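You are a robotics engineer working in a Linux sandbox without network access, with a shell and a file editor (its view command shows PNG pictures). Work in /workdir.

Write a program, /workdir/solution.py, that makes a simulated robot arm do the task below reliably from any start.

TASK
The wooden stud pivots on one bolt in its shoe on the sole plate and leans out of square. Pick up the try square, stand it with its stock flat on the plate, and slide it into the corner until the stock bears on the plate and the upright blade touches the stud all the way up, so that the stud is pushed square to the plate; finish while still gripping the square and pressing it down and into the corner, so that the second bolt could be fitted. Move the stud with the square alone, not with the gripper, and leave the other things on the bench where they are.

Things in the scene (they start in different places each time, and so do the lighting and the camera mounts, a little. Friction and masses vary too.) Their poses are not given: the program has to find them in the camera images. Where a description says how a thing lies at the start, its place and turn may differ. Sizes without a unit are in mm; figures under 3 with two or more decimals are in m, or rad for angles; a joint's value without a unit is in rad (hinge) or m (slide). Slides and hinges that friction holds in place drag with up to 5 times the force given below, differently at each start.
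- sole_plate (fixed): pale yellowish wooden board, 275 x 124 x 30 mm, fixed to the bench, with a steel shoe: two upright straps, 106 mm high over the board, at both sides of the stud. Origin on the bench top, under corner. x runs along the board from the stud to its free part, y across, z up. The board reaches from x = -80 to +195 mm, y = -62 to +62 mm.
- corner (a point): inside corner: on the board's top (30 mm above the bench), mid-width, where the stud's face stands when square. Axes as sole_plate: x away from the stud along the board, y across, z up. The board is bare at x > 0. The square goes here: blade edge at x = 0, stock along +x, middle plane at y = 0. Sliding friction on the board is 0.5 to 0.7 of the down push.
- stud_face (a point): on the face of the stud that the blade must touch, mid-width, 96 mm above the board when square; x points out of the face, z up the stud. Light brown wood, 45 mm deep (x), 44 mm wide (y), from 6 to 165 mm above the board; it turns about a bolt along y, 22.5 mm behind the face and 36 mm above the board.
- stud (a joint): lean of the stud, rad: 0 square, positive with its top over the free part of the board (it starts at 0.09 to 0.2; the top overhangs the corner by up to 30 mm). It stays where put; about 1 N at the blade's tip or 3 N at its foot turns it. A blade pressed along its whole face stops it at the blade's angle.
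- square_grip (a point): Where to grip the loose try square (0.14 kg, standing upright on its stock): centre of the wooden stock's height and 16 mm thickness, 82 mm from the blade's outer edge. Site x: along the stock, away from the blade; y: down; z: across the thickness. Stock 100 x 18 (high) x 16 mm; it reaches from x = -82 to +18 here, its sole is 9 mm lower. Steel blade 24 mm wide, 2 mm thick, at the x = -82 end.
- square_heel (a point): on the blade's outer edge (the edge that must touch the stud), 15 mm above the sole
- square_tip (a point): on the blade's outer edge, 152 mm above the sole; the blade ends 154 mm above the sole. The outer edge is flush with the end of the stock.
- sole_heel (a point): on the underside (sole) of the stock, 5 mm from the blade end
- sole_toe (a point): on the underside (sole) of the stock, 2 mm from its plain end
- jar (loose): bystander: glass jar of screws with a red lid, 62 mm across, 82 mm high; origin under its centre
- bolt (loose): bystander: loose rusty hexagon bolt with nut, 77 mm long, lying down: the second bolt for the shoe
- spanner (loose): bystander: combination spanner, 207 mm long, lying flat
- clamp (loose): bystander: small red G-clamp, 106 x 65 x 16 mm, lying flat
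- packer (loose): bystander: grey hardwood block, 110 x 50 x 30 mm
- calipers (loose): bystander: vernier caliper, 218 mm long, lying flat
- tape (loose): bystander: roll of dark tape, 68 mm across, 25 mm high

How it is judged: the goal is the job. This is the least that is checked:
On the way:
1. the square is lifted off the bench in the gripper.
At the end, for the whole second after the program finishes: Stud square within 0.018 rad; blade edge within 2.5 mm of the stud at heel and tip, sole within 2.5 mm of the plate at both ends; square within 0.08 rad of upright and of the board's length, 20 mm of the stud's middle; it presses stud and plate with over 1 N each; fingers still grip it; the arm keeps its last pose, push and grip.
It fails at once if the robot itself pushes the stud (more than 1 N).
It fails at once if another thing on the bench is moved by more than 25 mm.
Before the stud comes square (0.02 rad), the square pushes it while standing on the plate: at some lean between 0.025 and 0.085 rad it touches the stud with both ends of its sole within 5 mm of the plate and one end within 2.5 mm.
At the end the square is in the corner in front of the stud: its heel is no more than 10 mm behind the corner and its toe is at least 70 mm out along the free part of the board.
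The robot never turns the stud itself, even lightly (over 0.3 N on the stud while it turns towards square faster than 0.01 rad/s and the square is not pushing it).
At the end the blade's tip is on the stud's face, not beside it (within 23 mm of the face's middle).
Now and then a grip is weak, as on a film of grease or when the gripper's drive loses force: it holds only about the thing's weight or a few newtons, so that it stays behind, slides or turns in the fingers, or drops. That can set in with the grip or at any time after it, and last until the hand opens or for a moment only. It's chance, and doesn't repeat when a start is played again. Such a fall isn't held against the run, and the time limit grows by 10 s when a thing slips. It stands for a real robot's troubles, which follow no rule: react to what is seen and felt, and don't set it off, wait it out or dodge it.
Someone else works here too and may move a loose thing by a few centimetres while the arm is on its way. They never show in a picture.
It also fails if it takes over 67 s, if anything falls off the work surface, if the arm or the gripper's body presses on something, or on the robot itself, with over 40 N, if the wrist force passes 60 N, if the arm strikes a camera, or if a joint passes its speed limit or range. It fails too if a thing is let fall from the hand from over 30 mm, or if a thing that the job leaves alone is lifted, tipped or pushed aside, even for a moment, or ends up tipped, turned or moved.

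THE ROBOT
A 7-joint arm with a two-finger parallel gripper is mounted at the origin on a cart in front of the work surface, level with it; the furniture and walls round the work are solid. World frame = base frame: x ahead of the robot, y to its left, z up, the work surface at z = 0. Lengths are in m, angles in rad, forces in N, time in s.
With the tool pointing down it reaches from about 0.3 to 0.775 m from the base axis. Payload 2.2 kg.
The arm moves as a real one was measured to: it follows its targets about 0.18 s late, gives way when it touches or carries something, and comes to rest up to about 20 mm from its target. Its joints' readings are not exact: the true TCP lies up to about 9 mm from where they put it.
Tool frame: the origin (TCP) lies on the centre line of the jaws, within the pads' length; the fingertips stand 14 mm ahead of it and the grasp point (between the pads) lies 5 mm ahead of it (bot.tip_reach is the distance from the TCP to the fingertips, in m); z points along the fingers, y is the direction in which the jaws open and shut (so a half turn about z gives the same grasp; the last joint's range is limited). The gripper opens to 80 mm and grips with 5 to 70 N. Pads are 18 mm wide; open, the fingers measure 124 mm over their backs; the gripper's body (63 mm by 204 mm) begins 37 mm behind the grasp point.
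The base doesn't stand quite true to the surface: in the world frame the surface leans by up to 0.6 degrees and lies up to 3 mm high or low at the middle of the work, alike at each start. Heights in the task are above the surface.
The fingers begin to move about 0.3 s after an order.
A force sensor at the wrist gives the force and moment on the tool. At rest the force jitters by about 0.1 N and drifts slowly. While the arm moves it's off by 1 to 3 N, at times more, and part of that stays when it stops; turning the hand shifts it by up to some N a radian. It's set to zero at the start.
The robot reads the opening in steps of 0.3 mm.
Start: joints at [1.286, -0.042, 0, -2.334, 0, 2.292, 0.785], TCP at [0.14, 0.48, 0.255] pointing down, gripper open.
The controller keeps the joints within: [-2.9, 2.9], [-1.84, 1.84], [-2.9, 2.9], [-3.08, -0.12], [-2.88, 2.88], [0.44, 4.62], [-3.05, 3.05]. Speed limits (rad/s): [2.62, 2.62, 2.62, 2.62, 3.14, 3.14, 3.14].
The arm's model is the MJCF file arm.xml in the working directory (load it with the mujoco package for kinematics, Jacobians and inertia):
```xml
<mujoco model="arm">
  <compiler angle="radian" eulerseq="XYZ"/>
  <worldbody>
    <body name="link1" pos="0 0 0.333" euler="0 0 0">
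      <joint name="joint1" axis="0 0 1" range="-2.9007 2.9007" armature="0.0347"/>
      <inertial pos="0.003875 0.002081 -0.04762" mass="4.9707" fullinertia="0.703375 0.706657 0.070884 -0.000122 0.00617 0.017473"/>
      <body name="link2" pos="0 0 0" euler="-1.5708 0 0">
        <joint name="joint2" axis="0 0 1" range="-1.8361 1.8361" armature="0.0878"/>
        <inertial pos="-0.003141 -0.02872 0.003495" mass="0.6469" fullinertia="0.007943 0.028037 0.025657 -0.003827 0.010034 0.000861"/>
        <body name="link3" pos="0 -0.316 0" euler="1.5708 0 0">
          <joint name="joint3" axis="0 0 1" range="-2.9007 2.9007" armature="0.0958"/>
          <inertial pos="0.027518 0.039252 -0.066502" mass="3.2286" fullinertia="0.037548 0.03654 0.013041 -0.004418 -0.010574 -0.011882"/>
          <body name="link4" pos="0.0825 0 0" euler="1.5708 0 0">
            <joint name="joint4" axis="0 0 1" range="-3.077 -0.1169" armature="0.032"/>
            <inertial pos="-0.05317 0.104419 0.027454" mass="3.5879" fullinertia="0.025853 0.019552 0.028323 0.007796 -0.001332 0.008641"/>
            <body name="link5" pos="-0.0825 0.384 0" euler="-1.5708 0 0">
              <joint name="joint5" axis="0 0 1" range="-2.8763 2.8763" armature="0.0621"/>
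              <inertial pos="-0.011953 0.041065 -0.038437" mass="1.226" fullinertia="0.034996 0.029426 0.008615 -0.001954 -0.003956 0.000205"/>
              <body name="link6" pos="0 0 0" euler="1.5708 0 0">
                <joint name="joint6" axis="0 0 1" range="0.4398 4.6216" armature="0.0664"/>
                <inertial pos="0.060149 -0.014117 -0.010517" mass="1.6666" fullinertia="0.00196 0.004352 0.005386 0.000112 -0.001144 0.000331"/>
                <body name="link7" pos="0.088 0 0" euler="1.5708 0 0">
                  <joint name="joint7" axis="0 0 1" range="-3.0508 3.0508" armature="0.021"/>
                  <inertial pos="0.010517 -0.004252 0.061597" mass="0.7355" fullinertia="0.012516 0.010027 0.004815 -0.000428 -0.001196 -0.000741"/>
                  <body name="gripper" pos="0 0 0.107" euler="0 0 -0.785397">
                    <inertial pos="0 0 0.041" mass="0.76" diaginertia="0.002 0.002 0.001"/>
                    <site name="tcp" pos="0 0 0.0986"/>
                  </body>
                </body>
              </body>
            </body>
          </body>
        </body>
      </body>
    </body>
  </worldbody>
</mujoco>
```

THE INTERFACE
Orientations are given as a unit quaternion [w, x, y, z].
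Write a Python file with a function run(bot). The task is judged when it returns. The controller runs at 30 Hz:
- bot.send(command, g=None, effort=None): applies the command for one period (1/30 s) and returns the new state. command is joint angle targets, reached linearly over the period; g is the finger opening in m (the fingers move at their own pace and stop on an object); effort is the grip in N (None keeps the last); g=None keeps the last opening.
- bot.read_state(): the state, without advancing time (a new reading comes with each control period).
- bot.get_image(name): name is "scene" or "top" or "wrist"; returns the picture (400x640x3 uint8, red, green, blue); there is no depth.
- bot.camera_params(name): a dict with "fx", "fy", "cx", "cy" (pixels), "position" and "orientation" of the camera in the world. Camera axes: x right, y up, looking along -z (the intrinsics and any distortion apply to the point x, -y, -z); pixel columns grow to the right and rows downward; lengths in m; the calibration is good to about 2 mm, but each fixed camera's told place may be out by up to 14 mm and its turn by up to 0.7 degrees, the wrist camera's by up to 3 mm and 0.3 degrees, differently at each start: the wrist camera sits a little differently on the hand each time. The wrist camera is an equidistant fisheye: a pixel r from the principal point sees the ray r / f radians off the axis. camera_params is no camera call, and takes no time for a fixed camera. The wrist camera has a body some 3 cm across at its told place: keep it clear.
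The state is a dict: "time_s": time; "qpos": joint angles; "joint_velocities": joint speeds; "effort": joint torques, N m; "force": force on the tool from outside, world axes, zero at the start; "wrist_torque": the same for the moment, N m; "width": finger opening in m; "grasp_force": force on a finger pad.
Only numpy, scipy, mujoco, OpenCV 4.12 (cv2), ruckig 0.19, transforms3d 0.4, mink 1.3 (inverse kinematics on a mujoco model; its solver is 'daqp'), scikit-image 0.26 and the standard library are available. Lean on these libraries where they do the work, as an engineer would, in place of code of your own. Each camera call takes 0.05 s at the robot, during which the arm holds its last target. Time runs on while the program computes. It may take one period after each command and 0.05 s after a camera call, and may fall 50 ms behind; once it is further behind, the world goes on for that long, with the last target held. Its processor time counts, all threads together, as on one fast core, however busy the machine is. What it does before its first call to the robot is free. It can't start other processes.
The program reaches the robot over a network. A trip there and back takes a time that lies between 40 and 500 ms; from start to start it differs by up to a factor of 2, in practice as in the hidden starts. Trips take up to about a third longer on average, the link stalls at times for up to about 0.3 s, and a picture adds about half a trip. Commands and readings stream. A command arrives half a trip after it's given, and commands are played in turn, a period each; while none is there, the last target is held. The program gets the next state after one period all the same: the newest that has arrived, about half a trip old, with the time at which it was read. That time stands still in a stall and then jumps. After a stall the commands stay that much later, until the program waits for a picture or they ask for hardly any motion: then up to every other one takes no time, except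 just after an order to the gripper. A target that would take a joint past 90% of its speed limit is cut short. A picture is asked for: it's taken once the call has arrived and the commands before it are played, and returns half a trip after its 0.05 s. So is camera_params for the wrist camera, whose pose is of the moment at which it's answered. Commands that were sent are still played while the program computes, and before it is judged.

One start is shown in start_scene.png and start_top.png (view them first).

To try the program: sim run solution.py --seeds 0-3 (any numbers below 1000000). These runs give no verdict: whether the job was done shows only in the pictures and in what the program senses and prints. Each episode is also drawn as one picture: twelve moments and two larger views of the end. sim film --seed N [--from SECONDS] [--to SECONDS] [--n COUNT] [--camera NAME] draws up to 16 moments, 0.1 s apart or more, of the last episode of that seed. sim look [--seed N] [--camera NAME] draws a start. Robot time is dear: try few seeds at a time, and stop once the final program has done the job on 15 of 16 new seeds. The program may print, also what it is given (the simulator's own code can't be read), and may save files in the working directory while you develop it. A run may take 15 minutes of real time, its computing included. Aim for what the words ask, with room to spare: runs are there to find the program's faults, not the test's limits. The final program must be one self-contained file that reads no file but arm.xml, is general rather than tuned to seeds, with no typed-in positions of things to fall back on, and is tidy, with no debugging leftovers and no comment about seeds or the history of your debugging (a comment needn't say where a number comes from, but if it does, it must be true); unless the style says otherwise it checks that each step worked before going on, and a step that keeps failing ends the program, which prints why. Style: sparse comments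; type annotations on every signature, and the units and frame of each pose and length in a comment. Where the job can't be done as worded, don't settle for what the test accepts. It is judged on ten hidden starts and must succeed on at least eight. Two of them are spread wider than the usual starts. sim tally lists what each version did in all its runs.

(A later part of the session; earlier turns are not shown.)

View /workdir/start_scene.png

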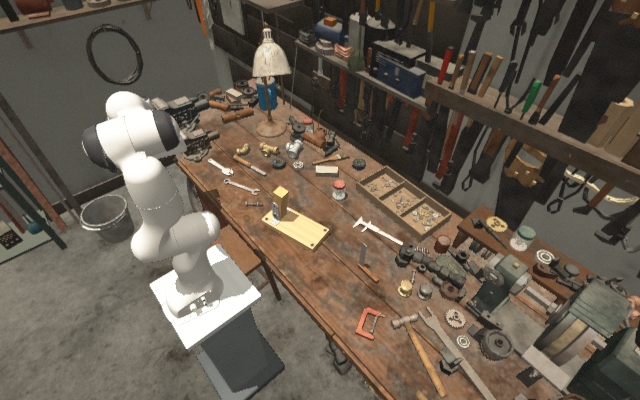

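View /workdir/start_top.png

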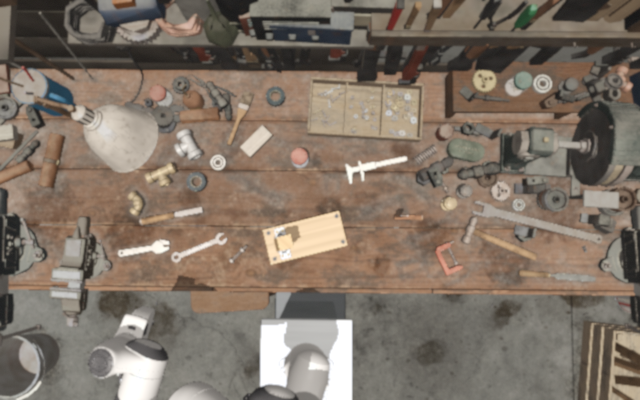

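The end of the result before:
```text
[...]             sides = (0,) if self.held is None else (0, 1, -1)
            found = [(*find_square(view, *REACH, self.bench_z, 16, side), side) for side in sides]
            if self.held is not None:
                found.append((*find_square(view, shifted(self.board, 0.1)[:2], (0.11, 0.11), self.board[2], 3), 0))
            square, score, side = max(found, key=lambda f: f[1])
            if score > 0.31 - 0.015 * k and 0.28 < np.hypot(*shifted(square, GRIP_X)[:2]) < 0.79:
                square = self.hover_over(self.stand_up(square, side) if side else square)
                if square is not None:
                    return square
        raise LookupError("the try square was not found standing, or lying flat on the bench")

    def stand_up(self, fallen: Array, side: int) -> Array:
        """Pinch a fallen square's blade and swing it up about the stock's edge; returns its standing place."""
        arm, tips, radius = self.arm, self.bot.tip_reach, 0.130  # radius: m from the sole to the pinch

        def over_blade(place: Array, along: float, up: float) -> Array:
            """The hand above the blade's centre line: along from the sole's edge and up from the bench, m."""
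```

```bash
cd /workdir && sim film --seed 5009 --from 7 --to 22 --n 16 --camera wrist; python - <<'E'
import cv2,numpy as np,glob
ims=[cv2.imread(sorted(glob.glob(f'pics/film_45_{s}.png'))[0])[675:,:] for s in (5008,5011,5012,5013,5014,5015)]
cv2.imwrite('m0.png',np.vstack([np.hstack([cv2.resize(i,None,fx=.75,fy=.75) for i in ims[k:k+2]]) for k in (0,2,4)]))
E
```

```text
picture: /workdir/pics/part_6_5009.png
```

View /workdir/pics/part_6_5009.png

View /workdir/m0.png

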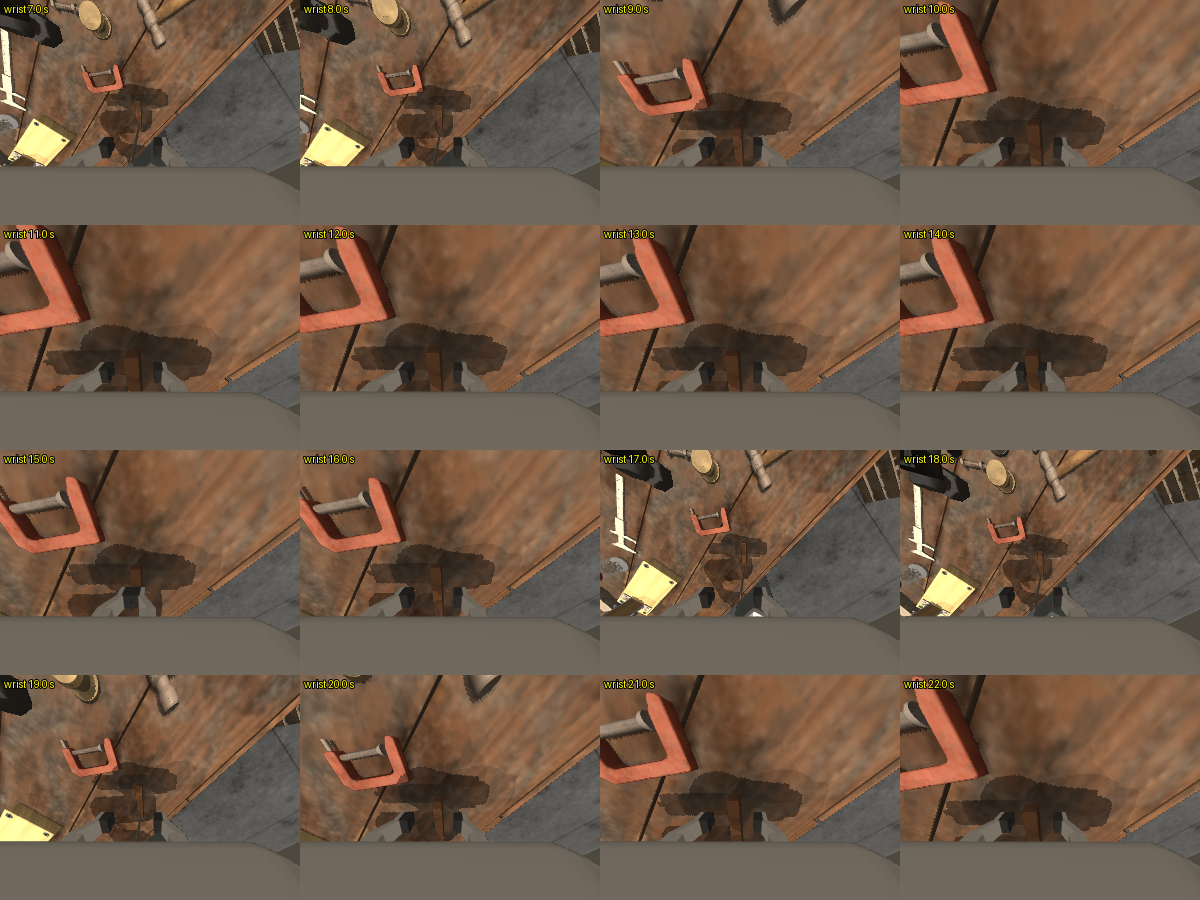

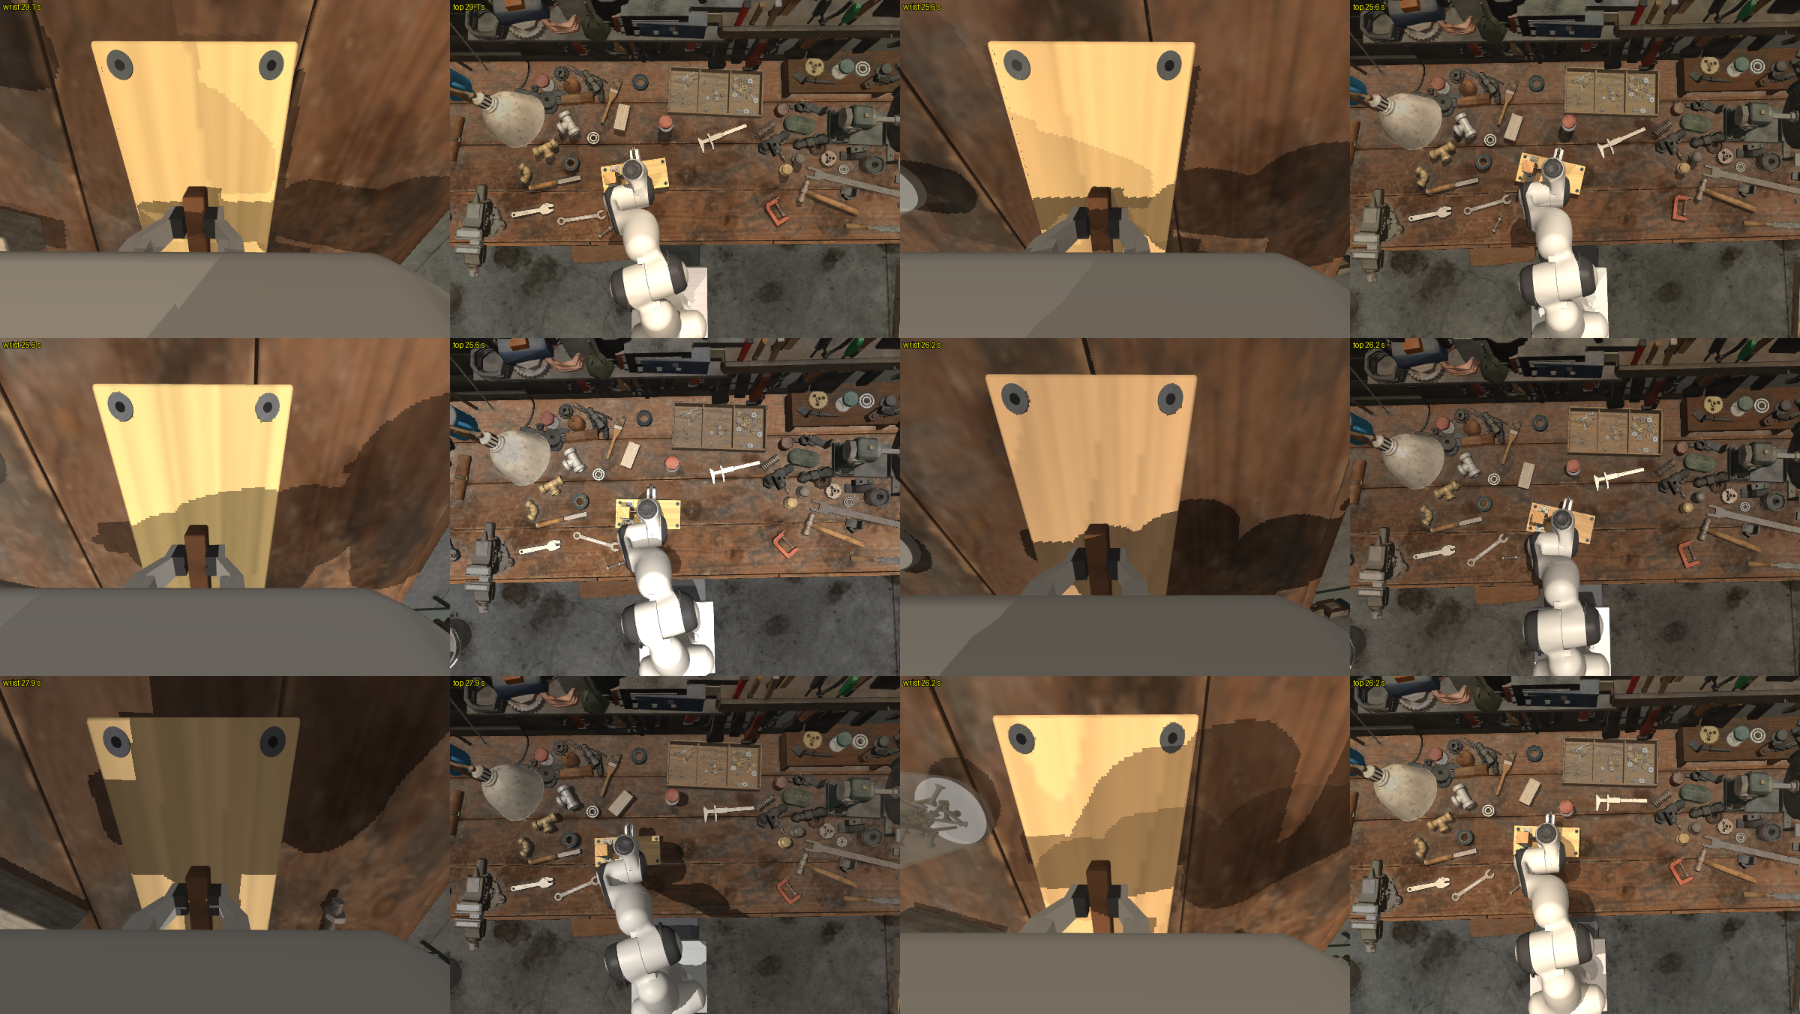

